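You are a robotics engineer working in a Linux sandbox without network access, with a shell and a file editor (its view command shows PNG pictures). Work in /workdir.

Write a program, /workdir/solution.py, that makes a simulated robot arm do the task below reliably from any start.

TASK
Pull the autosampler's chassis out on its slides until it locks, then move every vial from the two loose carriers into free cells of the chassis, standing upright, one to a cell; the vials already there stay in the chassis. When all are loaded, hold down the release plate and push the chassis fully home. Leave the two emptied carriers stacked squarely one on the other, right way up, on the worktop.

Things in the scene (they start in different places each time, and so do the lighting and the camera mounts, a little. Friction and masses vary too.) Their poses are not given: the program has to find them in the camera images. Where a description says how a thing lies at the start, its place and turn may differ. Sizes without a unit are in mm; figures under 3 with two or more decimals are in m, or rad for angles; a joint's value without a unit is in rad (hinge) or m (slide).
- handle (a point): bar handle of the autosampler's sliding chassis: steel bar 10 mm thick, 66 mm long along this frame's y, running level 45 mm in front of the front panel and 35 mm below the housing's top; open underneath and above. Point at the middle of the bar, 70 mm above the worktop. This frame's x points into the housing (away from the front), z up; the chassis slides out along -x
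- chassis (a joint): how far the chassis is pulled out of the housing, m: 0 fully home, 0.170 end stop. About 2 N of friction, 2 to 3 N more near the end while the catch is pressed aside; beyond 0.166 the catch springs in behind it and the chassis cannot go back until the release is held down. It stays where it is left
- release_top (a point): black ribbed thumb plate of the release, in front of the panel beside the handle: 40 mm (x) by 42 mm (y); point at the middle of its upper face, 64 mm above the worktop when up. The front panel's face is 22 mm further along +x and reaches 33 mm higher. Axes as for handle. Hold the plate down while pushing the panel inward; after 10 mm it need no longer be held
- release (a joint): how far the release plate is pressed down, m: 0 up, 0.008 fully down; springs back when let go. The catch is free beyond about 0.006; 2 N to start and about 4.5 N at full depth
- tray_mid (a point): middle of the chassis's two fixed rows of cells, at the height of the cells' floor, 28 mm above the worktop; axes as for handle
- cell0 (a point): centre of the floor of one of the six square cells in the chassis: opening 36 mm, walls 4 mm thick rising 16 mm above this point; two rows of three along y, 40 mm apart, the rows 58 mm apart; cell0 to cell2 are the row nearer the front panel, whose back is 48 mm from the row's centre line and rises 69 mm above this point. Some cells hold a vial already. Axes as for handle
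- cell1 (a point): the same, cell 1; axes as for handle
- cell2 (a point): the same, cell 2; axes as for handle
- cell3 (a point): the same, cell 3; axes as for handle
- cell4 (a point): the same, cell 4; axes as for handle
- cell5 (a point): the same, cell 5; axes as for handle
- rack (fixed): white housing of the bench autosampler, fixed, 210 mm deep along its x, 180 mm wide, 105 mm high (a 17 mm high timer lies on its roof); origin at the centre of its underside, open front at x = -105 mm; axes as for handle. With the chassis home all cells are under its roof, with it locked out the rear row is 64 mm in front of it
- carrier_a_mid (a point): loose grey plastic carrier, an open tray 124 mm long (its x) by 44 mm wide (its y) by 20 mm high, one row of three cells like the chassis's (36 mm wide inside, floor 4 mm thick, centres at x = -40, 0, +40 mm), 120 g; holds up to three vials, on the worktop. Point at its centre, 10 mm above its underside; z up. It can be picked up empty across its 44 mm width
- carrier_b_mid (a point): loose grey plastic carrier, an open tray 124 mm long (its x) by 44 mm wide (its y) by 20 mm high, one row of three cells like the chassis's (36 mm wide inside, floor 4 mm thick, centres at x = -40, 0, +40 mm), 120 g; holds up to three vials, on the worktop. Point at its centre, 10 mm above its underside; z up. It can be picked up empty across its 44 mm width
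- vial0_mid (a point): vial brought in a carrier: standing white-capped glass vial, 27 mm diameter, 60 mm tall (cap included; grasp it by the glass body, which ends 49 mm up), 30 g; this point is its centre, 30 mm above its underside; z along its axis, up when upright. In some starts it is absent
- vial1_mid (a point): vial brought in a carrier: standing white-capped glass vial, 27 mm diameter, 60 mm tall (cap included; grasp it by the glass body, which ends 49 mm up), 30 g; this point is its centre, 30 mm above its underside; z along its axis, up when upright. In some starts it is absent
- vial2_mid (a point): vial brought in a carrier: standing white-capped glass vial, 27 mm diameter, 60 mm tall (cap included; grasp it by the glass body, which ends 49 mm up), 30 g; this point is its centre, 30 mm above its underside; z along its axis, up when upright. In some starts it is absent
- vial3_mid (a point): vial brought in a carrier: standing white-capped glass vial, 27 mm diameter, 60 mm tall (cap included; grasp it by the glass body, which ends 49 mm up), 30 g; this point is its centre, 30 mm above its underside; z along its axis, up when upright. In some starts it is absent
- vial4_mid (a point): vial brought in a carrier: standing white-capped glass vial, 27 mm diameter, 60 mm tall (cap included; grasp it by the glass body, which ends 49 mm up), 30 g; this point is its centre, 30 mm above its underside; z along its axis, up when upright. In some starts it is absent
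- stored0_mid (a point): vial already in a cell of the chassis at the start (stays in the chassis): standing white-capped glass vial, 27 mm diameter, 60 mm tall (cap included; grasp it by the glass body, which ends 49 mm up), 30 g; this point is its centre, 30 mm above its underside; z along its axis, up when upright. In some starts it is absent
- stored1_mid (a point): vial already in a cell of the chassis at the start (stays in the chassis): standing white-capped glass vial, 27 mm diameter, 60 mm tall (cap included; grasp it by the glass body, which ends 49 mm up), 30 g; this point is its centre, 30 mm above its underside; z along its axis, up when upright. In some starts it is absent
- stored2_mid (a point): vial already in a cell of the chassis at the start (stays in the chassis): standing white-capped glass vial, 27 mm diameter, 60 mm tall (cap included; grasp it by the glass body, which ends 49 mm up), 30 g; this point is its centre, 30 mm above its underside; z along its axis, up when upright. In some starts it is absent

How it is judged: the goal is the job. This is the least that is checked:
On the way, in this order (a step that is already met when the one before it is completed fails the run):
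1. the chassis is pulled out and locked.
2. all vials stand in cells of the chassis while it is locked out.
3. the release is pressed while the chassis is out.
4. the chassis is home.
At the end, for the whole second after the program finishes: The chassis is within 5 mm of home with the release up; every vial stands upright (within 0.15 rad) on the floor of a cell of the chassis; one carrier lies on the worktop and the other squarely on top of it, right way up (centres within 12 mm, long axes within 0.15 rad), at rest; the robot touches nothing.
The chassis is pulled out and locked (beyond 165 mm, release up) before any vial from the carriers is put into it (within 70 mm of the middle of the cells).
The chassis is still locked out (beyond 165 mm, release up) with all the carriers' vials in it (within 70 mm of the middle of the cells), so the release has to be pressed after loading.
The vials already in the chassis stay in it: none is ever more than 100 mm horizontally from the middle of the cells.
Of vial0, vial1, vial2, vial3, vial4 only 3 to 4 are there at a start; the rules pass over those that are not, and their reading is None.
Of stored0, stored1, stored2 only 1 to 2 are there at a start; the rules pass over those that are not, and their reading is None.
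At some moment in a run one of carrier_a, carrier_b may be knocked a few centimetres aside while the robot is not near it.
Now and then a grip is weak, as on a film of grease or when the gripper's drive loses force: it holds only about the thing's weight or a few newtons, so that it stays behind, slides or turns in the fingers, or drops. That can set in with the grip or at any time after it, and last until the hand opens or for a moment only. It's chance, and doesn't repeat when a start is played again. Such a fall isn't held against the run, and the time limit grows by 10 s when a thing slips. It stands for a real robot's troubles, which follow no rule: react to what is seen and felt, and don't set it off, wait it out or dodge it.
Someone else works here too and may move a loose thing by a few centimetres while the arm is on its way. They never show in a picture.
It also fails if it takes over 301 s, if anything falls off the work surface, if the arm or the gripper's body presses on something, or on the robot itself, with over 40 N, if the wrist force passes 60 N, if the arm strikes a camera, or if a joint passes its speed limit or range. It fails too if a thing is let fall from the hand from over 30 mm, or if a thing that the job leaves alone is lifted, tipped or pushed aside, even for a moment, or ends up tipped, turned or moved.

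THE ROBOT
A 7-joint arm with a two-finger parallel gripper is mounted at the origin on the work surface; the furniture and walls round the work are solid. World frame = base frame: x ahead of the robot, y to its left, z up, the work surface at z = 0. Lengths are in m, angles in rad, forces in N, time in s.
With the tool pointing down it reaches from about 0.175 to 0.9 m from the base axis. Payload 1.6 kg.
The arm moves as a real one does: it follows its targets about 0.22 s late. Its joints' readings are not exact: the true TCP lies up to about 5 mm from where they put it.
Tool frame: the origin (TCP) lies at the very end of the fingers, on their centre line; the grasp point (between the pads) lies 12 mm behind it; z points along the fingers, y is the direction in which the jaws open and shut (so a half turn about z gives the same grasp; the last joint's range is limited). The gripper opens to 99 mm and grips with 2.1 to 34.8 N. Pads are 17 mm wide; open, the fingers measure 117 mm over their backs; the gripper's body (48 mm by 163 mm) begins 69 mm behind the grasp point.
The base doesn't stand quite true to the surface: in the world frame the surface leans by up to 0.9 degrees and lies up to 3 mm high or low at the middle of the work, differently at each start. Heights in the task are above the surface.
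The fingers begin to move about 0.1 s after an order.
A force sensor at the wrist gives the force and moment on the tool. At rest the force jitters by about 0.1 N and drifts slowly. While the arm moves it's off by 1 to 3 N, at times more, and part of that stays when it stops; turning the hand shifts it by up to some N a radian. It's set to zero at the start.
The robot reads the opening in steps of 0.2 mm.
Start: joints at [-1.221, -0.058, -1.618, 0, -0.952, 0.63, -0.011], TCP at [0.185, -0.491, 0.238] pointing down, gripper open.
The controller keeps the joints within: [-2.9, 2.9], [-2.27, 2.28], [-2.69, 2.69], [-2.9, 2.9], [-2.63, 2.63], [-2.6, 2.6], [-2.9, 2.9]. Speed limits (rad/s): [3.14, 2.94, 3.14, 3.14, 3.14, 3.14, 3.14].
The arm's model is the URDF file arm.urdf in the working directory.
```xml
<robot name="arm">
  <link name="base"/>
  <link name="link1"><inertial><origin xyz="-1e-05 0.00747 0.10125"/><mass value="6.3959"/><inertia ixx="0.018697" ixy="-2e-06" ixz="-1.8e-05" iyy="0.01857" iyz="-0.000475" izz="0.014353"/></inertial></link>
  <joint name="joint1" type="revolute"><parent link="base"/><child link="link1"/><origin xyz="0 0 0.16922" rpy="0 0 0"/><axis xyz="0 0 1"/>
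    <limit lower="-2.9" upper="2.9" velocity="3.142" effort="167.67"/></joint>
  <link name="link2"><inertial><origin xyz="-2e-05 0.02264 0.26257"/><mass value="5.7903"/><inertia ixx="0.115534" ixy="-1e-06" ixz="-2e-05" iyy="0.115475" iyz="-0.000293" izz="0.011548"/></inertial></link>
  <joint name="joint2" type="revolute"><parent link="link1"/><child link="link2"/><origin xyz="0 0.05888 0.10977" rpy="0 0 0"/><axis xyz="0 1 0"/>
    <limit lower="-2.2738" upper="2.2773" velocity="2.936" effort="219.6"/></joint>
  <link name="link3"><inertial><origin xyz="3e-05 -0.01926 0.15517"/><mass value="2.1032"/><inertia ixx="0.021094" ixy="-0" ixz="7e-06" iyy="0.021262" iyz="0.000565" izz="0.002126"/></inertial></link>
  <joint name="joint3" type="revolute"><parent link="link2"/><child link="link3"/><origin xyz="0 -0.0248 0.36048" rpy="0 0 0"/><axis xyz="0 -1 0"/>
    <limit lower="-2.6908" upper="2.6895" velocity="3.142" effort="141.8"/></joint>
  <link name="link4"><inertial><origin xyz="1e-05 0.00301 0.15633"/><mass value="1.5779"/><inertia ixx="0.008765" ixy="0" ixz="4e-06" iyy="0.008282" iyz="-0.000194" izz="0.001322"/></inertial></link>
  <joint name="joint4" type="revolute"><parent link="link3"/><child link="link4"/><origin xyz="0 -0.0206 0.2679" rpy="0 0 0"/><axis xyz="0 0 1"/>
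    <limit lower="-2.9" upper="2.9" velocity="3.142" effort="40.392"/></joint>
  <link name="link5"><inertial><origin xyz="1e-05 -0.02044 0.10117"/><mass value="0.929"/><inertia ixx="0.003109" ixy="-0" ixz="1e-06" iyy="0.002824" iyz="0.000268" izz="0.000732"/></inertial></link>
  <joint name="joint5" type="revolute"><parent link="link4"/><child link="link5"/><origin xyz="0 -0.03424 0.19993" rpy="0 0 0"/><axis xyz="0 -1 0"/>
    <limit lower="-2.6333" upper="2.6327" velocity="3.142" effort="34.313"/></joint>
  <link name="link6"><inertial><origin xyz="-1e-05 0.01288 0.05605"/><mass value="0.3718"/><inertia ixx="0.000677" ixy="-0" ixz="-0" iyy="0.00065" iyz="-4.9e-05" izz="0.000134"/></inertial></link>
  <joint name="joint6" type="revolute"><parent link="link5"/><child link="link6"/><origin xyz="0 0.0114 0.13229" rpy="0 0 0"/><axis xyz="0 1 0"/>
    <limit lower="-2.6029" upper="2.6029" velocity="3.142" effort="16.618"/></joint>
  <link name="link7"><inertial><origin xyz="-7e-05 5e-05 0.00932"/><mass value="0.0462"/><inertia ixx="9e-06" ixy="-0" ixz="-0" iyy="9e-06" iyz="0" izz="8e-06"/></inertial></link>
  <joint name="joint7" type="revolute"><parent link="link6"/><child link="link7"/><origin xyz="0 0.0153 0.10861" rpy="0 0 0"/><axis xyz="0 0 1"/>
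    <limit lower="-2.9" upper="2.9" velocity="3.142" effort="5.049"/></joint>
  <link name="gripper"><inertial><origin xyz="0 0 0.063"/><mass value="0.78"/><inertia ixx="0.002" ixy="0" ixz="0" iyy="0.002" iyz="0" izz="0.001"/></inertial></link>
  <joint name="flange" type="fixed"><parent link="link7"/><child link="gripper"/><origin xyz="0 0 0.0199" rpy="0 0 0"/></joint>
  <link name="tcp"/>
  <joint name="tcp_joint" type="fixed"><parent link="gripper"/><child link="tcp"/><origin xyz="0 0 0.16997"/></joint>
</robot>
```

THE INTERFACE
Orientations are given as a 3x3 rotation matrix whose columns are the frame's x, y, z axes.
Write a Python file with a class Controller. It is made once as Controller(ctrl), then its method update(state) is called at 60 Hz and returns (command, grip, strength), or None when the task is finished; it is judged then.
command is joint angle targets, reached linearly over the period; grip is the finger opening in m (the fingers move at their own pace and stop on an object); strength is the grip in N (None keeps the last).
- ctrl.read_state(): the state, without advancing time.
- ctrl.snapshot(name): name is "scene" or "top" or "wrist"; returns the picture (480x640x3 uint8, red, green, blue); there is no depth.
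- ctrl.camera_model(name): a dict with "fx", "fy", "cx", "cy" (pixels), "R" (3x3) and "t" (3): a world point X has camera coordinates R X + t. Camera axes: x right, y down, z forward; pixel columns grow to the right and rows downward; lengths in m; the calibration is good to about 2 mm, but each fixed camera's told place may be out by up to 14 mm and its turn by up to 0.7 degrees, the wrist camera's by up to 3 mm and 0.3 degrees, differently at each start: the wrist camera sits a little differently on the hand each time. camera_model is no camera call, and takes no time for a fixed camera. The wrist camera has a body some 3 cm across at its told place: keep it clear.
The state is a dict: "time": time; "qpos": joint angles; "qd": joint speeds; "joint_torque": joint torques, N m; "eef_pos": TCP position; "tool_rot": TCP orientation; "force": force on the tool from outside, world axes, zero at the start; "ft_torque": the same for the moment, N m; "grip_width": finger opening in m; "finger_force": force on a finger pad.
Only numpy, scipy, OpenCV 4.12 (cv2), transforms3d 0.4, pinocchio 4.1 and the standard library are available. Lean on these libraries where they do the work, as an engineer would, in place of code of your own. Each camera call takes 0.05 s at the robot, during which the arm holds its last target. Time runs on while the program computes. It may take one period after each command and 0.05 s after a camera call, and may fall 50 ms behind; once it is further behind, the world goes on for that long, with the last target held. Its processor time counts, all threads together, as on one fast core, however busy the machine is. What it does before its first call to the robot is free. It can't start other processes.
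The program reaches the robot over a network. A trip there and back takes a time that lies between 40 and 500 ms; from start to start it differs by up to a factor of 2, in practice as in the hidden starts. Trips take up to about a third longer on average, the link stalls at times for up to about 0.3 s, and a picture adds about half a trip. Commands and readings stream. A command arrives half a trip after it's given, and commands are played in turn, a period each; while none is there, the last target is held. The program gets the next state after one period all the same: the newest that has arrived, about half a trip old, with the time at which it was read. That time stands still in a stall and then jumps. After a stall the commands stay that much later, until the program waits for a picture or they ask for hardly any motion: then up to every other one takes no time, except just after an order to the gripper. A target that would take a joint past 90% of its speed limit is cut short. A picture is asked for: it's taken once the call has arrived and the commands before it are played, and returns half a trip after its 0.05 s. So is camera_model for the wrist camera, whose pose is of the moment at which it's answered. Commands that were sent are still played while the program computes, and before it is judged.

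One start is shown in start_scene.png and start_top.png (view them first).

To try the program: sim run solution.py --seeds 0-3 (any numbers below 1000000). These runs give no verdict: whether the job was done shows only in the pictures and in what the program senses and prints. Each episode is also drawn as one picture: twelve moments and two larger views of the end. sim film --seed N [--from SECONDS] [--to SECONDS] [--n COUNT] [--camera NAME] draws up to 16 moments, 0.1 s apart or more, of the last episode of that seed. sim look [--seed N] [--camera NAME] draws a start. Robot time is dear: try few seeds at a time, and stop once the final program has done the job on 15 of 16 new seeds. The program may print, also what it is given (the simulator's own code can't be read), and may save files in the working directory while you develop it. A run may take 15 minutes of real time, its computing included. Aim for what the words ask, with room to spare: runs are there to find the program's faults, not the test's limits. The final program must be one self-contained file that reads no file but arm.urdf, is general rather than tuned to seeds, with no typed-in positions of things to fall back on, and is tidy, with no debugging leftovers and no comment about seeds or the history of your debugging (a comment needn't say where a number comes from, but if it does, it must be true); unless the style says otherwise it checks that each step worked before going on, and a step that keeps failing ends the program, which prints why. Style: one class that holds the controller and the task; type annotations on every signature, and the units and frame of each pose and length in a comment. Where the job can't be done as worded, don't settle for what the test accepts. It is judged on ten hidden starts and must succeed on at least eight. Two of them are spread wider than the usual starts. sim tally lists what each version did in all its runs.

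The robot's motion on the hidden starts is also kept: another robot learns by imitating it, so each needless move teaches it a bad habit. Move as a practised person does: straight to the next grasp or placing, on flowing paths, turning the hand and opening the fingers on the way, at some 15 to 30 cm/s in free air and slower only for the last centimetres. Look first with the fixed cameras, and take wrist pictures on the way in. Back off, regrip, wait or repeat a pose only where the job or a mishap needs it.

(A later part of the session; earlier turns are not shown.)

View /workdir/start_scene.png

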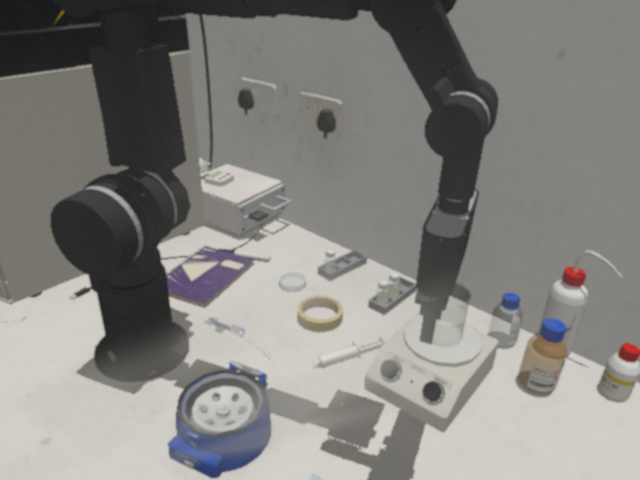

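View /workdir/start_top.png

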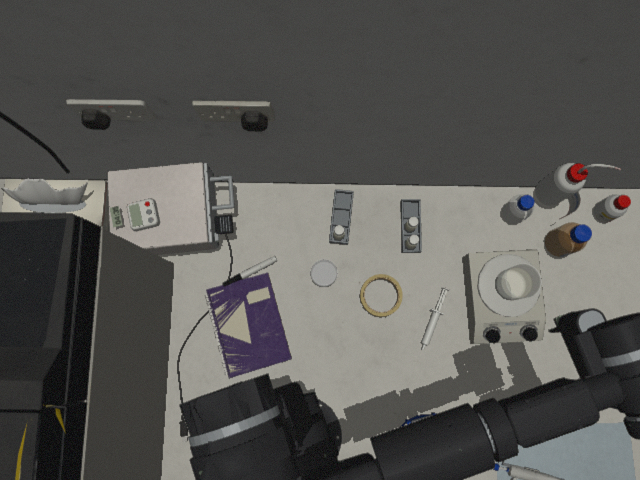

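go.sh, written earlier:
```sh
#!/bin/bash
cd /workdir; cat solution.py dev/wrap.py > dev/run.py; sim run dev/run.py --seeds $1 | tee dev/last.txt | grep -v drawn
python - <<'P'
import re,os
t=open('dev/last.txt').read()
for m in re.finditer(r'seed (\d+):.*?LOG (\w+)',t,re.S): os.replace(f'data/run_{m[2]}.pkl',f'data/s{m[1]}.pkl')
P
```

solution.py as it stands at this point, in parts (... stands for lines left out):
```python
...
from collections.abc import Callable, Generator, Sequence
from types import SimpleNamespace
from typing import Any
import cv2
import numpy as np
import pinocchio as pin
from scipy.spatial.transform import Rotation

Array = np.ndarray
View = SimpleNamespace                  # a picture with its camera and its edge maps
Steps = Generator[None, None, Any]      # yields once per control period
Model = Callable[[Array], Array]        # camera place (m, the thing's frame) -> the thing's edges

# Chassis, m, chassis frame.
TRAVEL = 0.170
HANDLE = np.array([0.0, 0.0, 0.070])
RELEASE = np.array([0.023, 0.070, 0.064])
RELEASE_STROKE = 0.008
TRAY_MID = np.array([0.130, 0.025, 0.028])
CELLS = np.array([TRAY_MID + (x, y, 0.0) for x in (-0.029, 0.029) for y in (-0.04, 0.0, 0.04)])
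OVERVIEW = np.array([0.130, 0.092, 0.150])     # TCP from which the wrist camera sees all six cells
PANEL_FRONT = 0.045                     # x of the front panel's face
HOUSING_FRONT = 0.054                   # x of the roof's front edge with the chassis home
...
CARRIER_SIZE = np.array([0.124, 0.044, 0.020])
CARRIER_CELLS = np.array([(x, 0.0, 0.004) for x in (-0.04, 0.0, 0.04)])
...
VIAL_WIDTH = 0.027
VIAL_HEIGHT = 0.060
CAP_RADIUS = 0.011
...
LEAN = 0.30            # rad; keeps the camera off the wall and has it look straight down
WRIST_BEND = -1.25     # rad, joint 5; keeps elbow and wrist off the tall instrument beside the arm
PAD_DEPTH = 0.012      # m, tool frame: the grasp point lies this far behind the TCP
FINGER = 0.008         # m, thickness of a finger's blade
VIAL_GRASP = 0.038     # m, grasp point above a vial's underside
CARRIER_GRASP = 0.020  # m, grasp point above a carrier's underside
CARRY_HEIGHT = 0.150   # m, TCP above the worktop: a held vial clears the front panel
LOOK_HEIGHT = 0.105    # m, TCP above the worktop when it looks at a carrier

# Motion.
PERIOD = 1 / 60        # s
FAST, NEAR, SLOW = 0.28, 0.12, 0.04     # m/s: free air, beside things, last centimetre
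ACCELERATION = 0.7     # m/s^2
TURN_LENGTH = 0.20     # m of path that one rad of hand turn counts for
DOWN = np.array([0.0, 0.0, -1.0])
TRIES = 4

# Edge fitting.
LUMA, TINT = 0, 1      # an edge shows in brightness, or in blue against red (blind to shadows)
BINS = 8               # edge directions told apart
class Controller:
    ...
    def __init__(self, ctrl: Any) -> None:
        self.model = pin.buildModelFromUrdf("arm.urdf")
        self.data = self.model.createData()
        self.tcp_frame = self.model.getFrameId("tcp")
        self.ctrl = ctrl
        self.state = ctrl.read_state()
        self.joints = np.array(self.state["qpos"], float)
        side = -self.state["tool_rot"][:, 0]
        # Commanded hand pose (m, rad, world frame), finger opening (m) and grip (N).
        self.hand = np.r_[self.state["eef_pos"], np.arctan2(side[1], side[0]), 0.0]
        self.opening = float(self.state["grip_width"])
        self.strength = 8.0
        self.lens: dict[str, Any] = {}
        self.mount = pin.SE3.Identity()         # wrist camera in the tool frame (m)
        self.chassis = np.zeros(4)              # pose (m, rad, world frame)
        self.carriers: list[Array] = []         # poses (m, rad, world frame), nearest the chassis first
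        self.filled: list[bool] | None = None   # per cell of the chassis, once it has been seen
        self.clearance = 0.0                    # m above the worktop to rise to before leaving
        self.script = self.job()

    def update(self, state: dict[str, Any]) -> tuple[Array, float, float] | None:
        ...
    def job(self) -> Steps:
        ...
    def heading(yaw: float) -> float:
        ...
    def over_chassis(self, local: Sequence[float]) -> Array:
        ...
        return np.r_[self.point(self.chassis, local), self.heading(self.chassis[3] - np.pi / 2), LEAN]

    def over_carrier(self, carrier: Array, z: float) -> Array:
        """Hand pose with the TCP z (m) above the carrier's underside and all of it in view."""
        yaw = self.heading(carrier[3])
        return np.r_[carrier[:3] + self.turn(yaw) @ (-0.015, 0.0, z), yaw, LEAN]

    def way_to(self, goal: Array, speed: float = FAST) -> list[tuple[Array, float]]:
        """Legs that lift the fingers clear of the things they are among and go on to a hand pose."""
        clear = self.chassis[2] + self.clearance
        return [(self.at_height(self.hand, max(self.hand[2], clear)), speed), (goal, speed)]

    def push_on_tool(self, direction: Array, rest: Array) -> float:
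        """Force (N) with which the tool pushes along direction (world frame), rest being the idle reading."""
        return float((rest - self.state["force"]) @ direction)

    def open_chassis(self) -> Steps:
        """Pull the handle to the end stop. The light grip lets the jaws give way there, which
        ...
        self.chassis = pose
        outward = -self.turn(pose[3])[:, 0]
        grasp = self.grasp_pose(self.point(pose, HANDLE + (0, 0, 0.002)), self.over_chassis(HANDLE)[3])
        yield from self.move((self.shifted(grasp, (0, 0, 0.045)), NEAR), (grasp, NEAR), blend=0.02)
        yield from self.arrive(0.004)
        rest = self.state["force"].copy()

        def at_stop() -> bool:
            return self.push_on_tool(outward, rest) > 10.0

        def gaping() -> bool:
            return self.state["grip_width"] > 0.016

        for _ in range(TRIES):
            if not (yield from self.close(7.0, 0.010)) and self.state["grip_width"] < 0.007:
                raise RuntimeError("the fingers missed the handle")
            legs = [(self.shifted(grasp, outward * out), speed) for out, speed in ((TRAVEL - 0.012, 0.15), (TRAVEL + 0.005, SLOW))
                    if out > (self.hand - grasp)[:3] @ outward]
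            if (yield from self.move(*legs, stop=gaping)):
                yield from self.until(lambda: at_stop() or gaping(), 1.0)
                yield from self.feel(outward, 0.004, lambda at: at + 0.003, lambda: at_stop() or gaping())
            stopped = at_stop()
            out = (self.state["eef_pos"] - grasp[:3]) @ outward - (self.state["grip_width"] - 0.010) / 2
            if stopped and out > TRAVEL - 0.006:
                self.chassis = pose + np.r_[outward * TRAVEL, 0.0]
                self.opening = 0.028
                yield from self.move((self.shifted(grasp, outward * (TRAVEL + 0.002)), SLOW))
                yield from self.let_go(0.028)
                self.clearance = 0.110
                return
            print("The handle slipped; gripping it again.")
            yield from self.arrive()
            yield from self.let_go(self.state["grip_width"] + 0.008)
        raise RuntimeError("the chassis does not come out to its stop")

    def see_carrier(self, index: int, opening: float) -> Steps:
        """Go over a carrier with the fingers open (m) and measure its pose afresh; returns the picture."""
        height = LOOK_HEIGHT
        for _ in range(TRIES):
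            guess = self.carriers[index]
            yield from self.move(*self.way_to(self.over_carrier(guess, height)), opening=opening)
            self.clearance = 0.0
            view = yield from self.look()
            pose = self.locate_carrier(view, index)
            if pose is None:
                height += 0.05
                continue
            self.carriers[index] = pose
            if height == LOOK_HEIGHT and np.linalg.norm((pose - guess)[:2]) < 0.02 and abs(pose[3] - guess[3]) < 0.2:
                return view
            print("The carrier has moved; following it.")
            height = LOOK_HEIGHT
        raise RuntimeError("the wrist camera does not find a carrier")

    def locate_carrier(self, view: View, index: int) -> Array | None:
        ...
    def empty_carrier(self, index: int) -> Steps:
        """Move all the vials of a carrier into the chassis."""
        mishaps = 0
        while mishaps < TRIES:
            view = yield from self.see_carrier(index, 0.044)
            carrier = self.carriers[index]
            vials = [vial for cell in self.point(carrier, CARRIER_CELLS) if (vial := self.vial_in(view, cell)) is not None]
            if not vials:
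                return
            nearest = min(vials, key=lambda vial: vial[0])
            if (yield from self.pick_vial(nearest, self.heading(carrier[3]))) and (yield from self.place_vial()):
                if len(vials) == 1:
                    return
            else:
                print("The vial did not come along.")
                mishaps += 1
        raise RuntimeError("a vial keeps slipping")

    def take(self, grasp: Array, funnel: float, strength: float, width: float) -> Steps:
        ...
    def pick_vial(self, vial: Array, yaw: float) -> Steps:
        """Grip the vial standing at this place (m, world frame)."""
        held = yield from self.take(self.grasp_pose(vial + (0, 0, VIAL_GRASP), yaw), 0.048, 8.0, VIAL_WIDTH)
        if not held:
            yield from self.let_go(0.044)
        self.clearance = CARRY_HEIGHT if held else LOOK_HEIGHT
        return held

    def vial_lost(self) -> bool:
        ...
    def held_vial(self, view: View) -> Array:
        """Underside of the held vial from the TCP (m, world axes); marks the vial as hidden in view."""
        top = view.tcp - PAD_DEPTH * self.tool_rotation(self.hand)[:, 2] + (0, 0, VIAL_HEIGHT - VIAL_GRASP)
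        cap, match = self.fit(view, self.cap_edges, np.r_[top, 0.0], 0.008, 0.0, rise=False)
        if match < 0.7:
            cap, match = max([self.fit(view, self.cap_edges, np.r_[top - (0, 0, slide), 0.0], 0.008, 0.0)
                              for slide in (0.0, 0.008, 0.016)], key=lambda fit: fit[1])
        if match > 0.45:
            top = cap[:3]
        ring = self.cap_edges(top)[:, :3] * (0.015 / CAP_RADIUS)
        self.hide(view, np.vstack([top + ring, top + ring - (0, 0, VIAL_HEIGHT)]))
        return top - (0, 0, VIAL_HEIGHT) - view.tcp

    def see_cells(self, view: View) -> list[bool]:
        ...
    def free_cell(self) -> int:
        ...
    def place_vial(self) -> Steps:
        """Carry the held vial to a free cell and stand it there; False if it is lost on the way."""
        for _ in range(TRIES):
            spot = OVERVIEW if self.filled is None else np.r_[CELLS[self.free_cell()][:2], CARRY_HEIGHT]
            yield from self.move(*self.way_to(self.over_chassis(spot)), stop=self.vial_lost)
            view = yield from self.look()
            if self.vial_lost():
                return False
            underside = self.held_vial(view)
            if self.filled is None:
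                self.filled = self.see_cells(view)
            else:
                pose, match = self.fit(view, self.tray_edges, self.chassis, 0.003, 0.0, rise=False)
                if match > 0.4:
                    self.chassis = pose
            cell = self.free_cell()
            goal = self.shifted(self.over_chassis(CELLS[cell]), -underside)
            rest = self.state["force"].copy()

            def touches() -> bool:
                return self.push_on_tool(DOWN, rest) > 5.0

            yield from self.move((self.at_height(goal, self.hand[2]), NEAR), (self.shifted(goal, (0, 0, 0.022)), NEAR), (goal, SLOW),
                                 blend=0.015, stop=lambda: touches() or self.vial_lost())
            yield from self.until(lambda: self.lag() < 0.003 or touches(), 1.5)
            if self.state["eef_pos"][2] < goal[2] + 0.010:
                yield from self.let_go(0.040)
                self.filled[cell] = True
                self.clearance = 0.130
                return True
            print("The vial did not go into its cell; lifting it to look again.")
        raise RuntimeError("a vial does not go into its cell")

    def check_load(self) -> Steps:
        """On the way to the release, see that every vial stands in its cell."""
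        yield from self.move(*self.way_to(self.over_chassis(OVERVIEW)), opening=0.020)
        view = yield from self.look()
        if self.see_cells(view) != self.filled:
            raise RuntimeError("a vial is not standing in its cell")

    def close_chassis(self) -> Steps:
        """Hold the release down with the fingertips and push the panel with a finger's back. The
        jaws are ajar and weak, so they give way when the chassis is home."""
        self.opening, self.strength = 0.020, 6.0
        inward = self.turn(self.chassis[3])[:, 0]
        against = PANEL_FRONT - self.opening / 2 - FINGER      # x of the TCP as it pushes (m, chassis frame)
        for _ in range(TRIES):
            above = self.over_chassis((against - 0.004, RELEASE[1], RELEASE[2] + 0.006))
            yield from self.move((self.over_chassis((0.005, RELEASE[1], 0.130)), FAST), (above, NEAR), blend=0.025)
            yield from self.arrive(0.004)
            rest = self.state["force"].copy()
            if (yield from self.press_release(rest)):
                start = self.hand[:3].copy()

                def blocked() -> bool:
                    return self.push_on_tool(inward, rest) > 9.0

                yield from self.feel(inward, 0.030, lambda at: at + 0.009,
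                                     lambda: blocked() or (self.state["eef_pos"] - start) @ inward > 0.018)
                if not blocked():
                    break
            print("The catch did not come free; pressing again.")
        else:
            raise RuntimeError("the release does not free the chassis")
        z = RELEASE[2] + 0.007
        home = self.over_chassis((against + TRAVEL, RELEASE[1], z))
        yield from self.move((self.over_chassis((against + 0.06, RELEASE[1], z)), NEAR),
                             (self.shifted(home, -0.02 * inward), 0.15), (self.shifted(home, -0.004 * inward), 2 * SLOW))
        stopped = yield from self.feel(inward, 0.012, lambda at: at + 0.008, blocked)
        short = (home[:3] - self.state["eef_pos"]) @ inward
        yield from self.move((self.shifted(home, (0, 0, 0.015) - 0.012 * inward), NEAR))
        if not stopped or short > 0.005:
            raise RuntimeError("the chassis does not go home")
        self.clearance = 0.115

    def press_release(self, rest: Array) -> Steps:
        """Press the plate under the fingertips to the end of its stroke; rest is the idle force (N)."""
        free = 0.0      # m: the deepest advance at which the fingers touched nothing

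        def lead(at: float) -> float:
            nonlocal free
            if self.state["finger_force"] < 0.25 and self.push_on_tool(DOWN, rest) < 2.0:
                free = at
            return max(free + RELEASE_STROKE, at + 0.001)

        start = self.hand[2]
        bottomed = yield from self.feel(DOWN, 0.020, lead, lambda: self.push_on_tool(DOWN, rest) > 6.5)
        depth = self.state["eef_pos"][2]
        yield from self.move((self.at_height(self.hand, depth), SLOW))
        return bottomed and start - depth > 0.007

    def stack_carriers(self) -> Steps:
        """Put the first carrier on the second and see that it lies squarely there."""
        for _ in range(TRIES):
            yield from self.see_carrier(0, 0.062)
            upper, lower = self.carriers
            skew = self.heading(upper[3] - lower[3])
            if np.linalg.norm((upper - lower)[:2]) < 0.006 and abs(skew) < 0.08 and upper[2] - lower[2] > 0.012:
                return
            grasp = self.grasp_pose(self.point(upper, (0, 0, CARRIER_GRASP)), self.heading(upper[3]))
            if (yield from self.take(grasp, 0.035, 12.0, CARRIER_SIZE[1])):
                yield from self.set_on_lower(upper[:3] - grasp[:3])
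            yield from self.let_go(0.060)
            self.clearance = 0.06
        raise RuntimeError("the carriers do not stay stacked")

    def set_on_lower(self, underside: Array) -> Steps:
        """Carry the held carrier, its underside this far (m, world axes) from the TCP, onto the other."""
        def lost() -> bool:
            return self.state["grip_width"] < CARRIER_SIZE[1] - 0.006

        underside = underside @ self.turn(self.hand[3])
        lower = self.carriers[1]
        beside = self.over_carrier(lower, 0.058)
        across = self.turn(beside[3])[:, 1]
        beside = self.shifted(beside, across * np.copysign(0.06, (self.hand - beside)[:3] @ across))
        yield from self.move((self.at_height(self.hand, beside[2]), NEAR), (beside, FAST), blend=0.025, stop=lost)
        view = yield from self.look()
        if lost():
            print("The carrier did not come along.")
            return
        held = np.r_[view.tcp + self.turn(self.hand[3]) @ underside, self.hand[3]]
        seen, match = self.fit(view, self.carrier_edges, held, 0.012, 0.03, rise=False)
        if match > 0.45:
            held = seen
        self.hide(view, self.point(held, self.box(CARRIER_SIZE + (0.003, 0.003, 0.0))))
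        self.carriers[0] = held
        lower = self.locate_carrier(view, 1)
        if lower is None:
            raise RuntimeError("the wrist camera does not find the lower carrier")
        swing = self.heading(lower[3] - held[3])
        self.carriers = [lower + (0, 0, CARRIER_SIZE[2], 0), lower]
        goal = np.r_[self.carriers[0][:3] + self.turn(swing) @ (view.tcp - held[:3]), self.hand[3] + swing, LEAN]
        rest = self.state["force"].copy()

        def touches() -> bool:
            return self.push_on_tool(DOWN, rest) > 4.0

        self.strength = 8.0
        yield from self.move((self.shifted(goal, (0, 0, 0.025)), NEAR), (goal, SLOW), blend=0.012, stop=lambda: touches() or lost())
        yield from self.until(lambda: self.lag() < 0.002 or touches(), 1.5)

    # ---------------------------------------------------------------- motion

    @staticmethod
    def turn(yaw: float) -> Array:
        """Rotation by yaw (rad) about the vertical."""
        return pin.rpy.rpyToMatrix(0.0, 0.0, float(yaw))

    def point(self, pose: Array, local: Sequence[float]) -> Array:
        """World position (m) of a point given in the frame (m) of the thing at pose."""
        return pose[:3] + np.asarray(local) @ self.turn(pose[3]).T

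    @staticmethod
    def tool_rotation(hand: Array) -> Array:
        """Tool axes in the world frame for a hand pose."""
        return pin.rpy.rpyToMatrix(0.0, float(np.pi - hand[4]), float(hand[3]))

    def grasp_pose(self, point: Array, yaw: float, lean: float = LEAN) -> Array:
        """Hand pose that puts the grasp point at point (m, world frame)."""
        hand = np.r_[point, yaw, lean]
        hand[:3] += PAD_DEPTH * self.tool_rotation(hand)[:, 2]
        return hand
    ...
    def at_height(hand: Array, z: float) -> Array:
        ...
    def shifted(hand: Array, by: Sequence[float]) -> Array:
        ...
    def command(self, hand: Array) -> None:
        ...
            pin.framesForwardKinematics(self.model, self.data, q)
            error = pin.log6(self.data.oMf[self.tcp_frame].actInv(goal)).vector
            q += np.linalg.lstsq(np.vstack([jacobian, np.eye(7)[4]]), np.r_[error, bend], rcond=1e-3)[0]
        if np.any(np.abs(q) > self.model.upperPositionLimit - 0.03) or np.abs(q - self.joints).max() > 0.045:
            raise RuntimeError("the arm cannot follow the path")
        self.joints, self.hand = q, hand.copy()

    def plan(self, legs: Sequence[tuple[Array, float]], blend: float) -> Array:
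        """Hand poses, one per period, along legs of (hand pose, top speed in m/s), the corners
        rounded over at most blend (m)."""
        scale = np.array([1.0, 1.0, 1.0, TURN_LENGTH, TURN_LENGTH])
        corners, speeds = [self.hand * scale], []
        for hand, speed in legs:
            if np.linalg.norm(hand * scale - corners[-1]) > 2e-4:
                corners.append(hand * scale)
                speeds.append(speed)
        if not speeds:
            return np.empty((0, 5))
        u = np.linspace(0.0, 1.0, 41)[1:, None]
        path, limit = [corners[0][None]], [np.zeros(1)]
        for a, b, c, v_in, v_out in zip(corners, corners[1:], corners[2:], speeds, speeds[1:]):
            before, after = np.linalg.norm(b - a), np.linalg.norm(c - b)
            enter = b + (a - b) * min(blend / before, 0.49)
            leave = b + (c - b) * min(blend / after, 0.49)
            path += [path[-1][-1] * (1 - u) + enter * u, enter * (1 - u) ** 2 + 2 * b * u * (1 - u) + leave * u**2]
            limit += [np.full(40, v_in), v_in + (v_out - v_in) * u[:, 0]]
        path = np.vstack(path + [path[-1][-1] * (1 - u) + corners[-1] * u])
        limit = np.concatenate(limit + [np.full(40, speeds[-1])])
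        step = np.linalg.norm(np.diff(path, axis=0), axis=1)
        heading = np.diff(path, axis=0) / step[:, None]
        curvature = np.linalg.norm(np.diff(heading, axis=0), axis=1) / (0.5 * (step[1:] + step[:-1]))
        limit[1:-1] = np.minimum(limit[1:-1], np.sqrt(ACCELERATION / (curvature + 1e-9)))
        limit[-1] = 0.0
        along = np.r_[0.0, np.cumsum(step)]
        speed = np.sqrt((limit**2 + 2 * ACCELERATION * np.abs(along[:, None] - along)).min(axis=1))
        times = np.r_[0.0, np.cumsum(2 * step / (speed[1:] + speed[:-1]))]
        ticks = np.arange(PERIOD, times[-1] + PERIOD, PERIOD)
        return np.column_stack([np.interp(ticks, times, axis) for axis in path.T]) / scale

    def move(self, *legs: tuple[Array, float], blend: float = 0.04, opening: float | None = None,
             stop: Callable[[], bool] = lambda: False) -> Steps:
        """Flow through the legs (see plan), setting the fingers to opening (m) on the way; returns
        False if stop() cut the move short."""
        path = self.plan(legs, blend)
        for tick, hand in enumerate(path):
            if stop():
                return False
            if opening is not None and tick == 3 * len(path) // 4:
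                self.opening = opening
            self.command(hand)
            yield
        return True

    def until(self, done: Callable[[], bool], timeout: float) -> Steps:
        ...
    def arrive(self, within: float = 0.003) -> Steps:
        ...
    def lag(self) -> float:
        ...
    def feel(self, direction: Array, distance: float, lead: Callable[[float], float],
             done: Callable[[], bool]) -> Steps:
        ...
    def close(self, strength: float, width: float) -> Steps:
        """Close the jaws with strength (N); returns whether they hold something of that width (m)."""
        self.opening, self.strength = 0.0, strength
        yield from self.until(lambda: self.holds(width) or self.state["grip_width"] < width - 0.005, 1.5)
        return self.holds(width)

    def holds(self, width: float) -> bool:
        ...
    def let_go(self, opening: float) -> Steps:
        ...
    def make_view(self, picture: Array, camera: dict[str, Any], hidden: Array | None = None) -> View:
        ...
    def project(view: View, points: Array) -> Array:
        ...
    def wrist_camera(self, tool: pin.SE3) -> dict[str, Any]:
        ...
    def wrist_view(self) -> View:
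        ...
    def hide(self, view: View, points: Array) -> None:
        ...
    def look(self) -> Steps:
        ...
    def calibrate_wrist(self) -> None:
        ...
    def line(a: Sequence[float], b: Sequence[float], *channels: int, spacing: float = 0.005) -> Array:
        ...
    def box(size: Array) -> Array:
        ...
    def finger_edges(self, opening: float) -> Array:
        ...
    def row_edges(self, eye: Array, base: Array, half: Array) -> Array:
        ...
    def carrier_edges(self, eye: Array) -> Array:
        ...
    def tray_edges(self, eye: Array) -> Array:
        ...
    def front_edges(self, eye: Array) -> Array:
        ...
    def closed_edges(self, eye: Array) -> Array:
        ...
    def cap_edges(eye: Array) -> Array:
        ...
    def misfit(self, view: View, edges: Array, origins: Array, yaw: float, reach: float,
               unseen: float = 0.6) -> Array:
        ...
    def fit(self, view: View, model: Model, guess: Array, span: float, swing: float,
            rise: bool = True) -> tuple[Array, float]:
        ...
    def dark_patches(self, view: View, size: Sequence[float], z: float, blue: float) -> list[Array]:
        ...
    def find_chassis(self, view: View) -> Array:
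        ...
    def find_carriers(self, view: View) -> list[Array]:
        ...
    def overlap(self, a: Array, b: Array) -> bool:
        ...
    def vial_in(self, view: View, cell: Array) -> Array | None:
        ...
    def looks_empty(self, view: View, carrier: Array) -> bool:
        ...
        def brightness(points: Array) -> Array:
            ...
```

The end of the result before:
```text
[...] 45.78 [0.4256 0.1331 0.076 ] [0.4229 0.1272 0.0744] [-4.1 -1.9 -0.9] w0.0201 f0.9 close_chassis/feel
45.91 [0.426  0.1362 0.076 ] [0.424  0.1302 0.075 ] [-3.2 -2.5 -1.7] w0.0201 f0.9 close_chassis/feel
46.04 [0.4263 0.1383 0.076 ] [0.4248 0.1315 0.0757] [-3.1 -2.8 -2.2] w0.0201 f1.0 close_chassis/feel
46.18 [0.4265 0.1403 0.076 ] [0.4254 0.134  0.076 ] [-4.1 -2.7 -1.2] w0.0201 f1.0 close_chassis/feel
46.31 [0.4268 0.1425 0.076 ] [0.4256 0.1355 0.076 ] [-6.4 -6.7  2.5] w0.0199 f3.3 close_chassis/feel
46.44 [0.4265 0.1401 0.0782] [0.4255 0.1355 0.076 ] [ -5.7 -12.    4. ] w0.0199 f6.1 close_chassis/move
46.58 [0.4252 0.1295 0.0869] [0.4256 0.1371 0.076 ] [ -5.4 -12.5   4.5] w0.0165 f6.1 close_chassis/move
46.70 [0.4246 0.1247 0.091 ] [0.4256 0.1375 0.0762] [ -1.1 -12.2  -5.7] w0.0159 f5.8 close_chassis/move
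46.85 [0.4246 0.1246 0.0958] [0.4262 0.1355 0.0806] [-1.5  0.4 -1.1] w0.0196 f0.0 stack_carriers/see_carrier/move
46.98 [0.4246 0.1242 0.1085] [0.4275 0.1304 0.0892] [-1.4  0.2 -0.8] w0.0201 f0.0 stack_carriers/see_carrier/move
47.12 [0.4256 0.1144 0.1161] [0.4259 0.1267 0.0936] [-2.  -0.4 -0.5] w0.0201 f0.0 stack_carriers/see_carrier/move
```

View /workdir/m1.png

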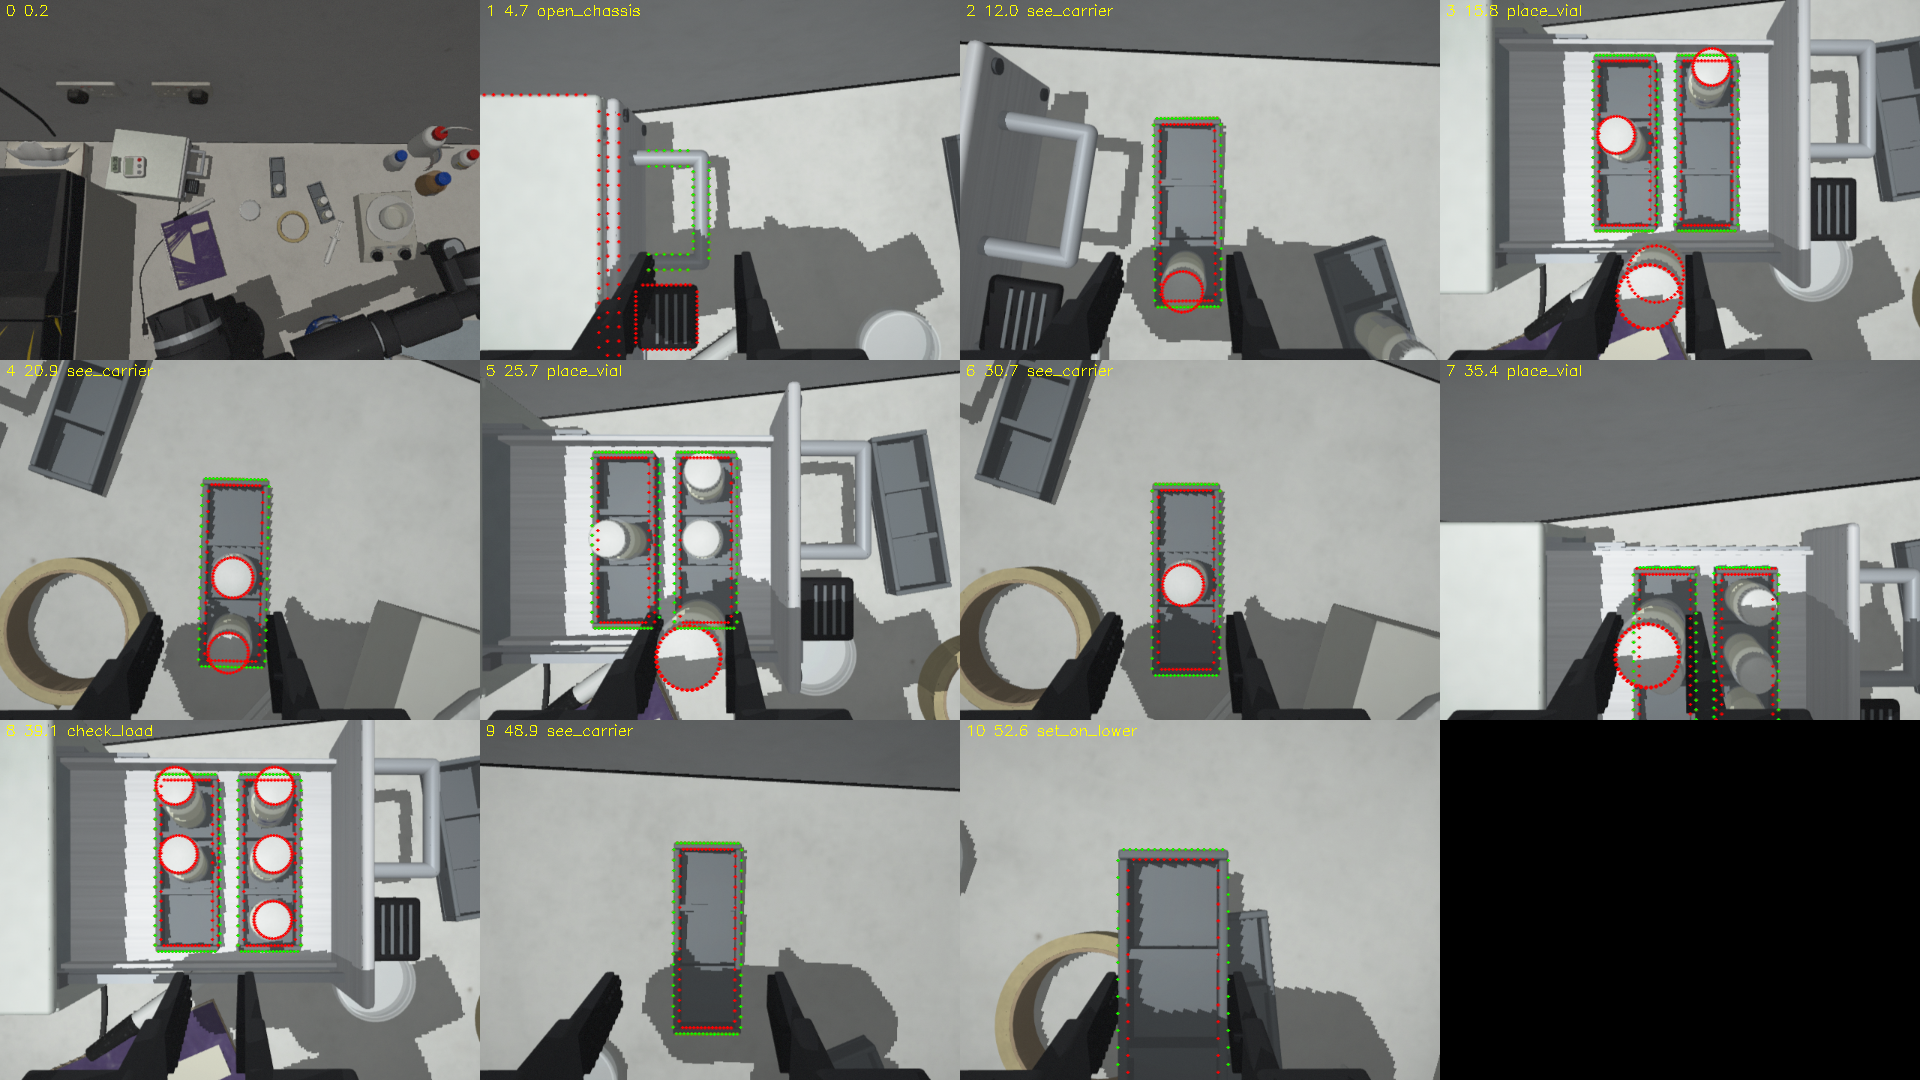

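```bash
cd /workdir; python - <<'E'
import re
s=open('solution.py').read()
def rep(a,b,n=1):
    global s
    assert s.count(a)>=1,a
    s=s.replace(a,b)
rep("FAST, NEAR, SLOW = 0.28, 0.12, 0.04","FAST, NEAR, SLOW = 0.28, 0.16, 0.05")
rep("ACCELERATION = 0.7 ","ACCELERATION = 0.8 ")
rep("        self.clearance = 0.0                    # m above the worktop to rise to before leaving\n","        self.way_out: list[Leg] = []            # how the hand must leave the place where it is\n")
rep("Model = Callable","Leg = tuple[Array, float]               # hand pose to go to, top speed on the way (m/s)\nModel = Callable")
rep("tuple[Array, float]]","Leg]"); rep("*legs: tuple[Array, float]","*legs: Leg")
rep("along legs of (hand pose, top speed in m/s), the corners\n        rounded over at most blend (m).","along the legs, the corners rounded over at most blend (m).")
a=s.index("    def way_to("); b=s.index("    def push_on_tool")
s=s[:a]+'''    def leave_upward(self, height: float) -> None:
        """Have the next move begin by lifting the TCP to this height (m) above the worktop."""
        self.way_out = [(self.at_height(self.hand, max(self.hand[2], self.chassis[2] + height)), FAST)]

'''+s[b:]
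rep("        path = self.plan(legs, blend)\n","        path, self.way_out = self.plan([*self.way_out, *legs], blend), []\n")
rep('"""Flow through the legs (see plan),','"""Flow along the way out and the legs,')
rep("*self.way_to(self.over_carrier(guess, height))","(self.over_carrier(guess, height), FAST)")
rep("*self.way_to(self.over_chassis(spot))","(self.over_chassis(spot), FAST)")
rep("*self.way_to(self.over_chassis(OVERVIEW))","(self.over_chassis(OVERVIEW), FAST)")
rep("            self.clearance = 0.0\n","")
rep("self.clearance = CARRY_HEIGHT if held else LOOK_HEIGHT","self.leave_upward(CARRY_HEIGHT if held else LOOK_HEIGHT)")
rep("self.clearance = 0.130","self.leave_upward(0.135)")
rep("self.clearance = 0.06\n","self.leave_upward(0.06)\n")
a=s.index("        def at_stop()"); b=s.index("    def see_carrier")
s=s[:a]+'''        def at_stop() -> bool:
            out = (self.state["eef_pos"] - grasp[:3]) @ outward - (self.state["grip_width"] - 0.010) / 2
            return out > TRAVEL - 0.005 and self.push_on_tool(outward, rest) > 8.5

        def gaping() -> bool:
            return self.state["grip_width"] > 0.022

        for _ in range(TRIES):
            if not (yield from self.close(6.0, 0.010)) and self.state["grip_width"] < 0.007:
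                raise RuntimeError("the fingers missed the handle")
            legs = [(self.shifted(grasp, outward * out), speed) for out, speed in ((TRAVEL - 0.010, NEAR), (TRAVEL + 0.008, SLOW))
                    if out > (self.hand - grasp)[:3] @ outward]
            if (yield from self.move(*legs, stop=gaping)):
                yield from self.feel(outward, 0.005, lambda at: at + 0.007, lambda: at_stop() or gaping())
            if at_stop():
                self.chassis = pose + np.r_[outward * TRAVEL, 0.0]
                yield from self.let_go(0.030)
                end = self.shifted(grasp, outward * (TRAVEL + 0.002))
                self.way_out = [(self.shifted(end, (0, 0, 0.010)), NEAR), (self.shifted(end, (0, 0, 0.050)), FAST)]
                return
            print("The handle slipped; gripping it again.")
            yield from self.arrive(0.005)
            yield from self.let_go(self.state["grip_width"] + 0.008)
        raise RuntimeError("the chassis does not come out to its stop")

'''+s[b:]
rep("yield from self.see_carrier(index, 0.044)","yield from self.see_carrier(index, 0.042)"); rep("self.let_go(0.044)","self.let_go(0.042)")
rep('''        if match < 0.7:
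            cap, match = max([self.fit(view, self.cap_edges, np.r_[top - (0, 0, slide), 0.0], 0.008, 0.0)
                              for slide in (0.0, 0.008, 0.016)], key=lambda fit: fit[1])
        if match > 0.45:''','''        if match < 0.5:
            cap, match = max([self.fit(view, self.cap_edges, np.r_[top - (0, 0, slide), 0.0], 0.008, 0.0)
                              for slide in (0.0, 0.008, 0.016)], key=lambda fit: fit[1])
        if match > 0.45:''')
rep("(self.at_height(goal, self.hand[2]), NEAR), (self.shifted(goal, (0, 0, 0.022)), NEAR), (goal, SLOW),\n                                 blend=0.015","(self.shifted(goal, (0, 0, 0.080)), NEAR), (self.shifted(goal, (0, 0, 0.020)), NEAR), (goal, SLOW),\n                                 blend=0.02")
rep('''            print("The vial did not go into its cell; lifting it to look again.")
''','''            print("The vial did not go into its cell; lifting it to look again.")
            self.leave_upward(CARRY_HEIGHT)
''')
rep('''        yield from self.move((self.shifted(home, (0, 0, 0.015) - 0.012 * inward), NEAR))
''','''        back = self.shifted(home, -0.015 * inward)
        self.way_out = [(back, NEAR), (self.shifted(back, (0, 0, 0.045) - 0.02 * inward), FAST)]
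''')
rep("        self.clearance = 0.115\n","")
rep("(self.shifted(home, -0.02 * inward), 0.15), (self.shifted(home, -0.004 * inward), 2 * SLOW))","(self.shifted(home, -0.012 * inward), NEAR), (self.shifted(home, 0.003 * inward), SLOW))")
rep("self.feel(inward, 0.012, lambda at: at + 0.008, blocked)","self.feel(inward, 0.008, lambda at: at + 0.008, blocked)")
rep("max(free + RELEASE_STROKE, at + 0.001)","max(free + RELEASE_STROKE + 0.001, at + 0.0015)")
rep('''        start = self.hand[2]
        bottomed = yield from self.feel(DOWN, 0.020, lead, lambda: self.push_on_tool(DOWN, rest) > 6.5)
        depth = self.state["eef_pos"][2]
        yield from self.move((self.at_height(self.hand, depth), SLOW))
        return bottomed and start - depth > 0.007
''','''        start = self.hand[2]
        bottomed = yield from self.feel(DOWN, 0.020, lead, lambda: self.push_on_tool(DOWN, rest) > 6.5)
        z = self.state["eef_pos"][2]
        yield from self.move((self.at_height(self.hand, z), SLOW))
        return bottomed and start - z > 0.007
''')
a=s.index("    def stack_carriers"); b=s.index("    # ---------------------------------------------------------------- motion")
s=s[:a]+'''    def stack_carriers(self) -> Steps:
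        """Put the first carrier on the second and see that it lies squarely there."""
        for _ in range(TRIES + 1):
            view = yield from self.see_carrier(0, 0.060)
            upper, lower = self.carriers
            if not self.overlap(upper, lower):
                if np.linalg.norm((upper - lower)[:2]) < 0.14 and (seen := self.locate_carrier(view, 1)) is not None:
                    lower = self.carriers[1] = seen
            elif (np.linalg.norm((upper - lower)[:2]) < 0.006 and abs(self.heading(upper[3] - lower[3])) < 0.08
                  and upper[2] - lower[2] > 0.012):
                return
            aside, width = self.carrier_grip(upper, lower)
            self.opening = width + 0.016
            grasp = self.grasp_pose(self.point(upper, (0, aside, CARRIER_GRASP + abs(aside) / 10)), self.heading(upper[3]))
            if (yield from self.take(grasp, 0.035, 14.0, width)):
                yield from self.set_on_lower(upper[:3] - grasp[:3], width)
            yield from self.let_go(width + 0.014)
            self.leave_upward(0.07)
        raise RuntimeError("the carriers do not stay stacked")

    def carrier_grip(self, carrier: Array, other: Array) -> tuple[float, float]:
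        """Where to grip a carrier (y in m, carrier frame) and the width gripped (m): across the whole
        of it, or by the far wall if the other carrier leaves no room for a finger."""
        for side in (-1, 1):
            finger = self.point(carrier, (0.0, side * 0.034, 0.0))
            beyond = np.abs((finger - other[:3]) @ self.turn(other[3]))[:2] - CARRIER_SIZE[:2] / 2
            if beyond.max() < 0.010 and carrier[2] - other[2] < 0.012:
                return -side * 0.020, 0.004
        return 0.0, CARRIER_SIZE[1]

    def set_on_lower(self, underside: Array, width: float) -> Steps:
        """Carry the held carrier onto the other. Its underside's centre is this far (m, world axes)
        from the TCP, and the jaws are width (m) apart."""
        def lost() -> bool:
            return self.state["grip_width"] < width - 0.003

        underside = underside @ self.turn(self.hand[3])
        for aside, height in ((0.070, 0.065), (0.115, 0.100), (0.115, 0.150)):
            beside = self.over_carrier(self.carriers[1], height)
            across = self.turn(beside[3])[:, 1]
            beside = self.shifted(beside, across * np.copysign(aside, (self.hand - beside)[:3] @ across))
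            self.leave_upward(0.06)
            yield from self.move((beside, FAST), blend=0.025, stop=lost)
            view = yield from self.look()
            if lost():
                print("The carrier did not come along.")
                return
            held = np.r_[view.tcp + self.turn(self.hand[3]) @ underside, self.hand[3]]
            seen, match = self.fit(view, self.carrier_edges, held, 0.012, 0.03, rise=False)
            self.carriers[0] = held = seen if match > 0.4 else held
            self.hide(view, self.point(held, self.box(CARRIER_SIZE + (0.003, 0.003, 0.0))))
            if (lower := self.locate_carrier(view, 1)) is not None:
                break
        else:
            raise RuntimeError("the wrist camera does not find the lower carrier")
        swing = self.heading(lower[3] - held[3])
        self.carriers = [lower + (0, 0, CARRIER_SIZE[2], 0), lower]
        goal = np.r_[self.carriers[0][:3] + self.turn(swing) @ (view.tcp - held[:3]), self.hand[3] + swing, LEAN]
        rest = self.state["force"].copy()

        def touches() -> bool:
            return self.push_on_tool(DOWN, rest) > 4.0

        yield from self.move((self.shifted(goal, (0, 0, 0.025)), NEAR), (goal, SLOW), blend=0.015, stop=lambda: touches() or lost())
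        yield from self.until(lambda: self.lag() < 0.002 or touches(), 1.5)

'''+s[b:]
rep('''        self.opening, self.strength = 0.0, strength
        yield from self.until(lambda: self.holds(width) or self.state["grip_width"] < width - 0.005, 1.5)''','''        self.opening, self.strength = 0.0, strength
        yield from self.until(lambda: self.holds(width) or self.state["grip_width"] < width - 0.003, 1.5)''')
open('solution.py','w').write(s)
E
dev/go.sh 0-5
```

```text
seed 0: ran (50.79 s, 1.32 s of it while the program computed)
  peaks (forces smoothed over 0.04 s; joint_speed as a share of its limit): {'wrist_N': 16.95, 'joint_speed': 0.51}
  printed:
    LOG fc13f464
    Job done.
seed 1: ran (60.95 s, 1.64 s of it while the program computed)
  peaks (forces smoothed over 0.04 s; joint_speed as a share of its limit): {'wrist_N': 13.54, 'joint_speed': 0.47}; upsets: ['carrier_b knocked at 35.9 s']
  printed:
    LOG d07d383b
    The carrier has moved; following it.
    Job done.
seed 2: ran (61.04 s, 1.55 s of it while the program computed)
  peaks (forces smoothed over 0.04 s; joint_speed as a share of its limit): {'wrist_N': 17.21, 'joint_speed': 0.29}; upsets: ['carrier_b knocked at 48.3 s']
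  printed:
    LOG 2f626c26
    The carrier has moved; following it.
    Job done.
seed 3: ran (47.62 s, 1.21 s of it while the program computed)
  peaks (forces smoothed over 0.04 s; joint_speed as a share of its limit): {'wrist_N': 12.74, 'joint_speed': 0.37}; upsets: ['carrier_b knocked at 32.0 s']
  printed:
    LOG c49d35d0
    Stopped: the cells are not where the locked chassis should have them.
seed 4: stopped at 22.92 s: the force at the wrist passed 60 N (22.92 s, 0.86 s of it while the program computed)
  peaks (forces smoothed over 0.04 s; joint_speed as a share of its limit): {'wrist_N': 72.75, 'joint_speed': 0.51}
  printed:
    LOG 975e1526
    The vial did not come along.
seed 5: ran (44.73 s, 1.31 s of it while the program computed)
  peaks (forces smoothed over 0.04 s; joint_speed as a share of its limit): {'wrist_N': 17.77, 'joint_speed': 0.27}
  printed:
    LOG 1793ebe3
    Stopped: a vial is not standing in its cell.
6 run
```

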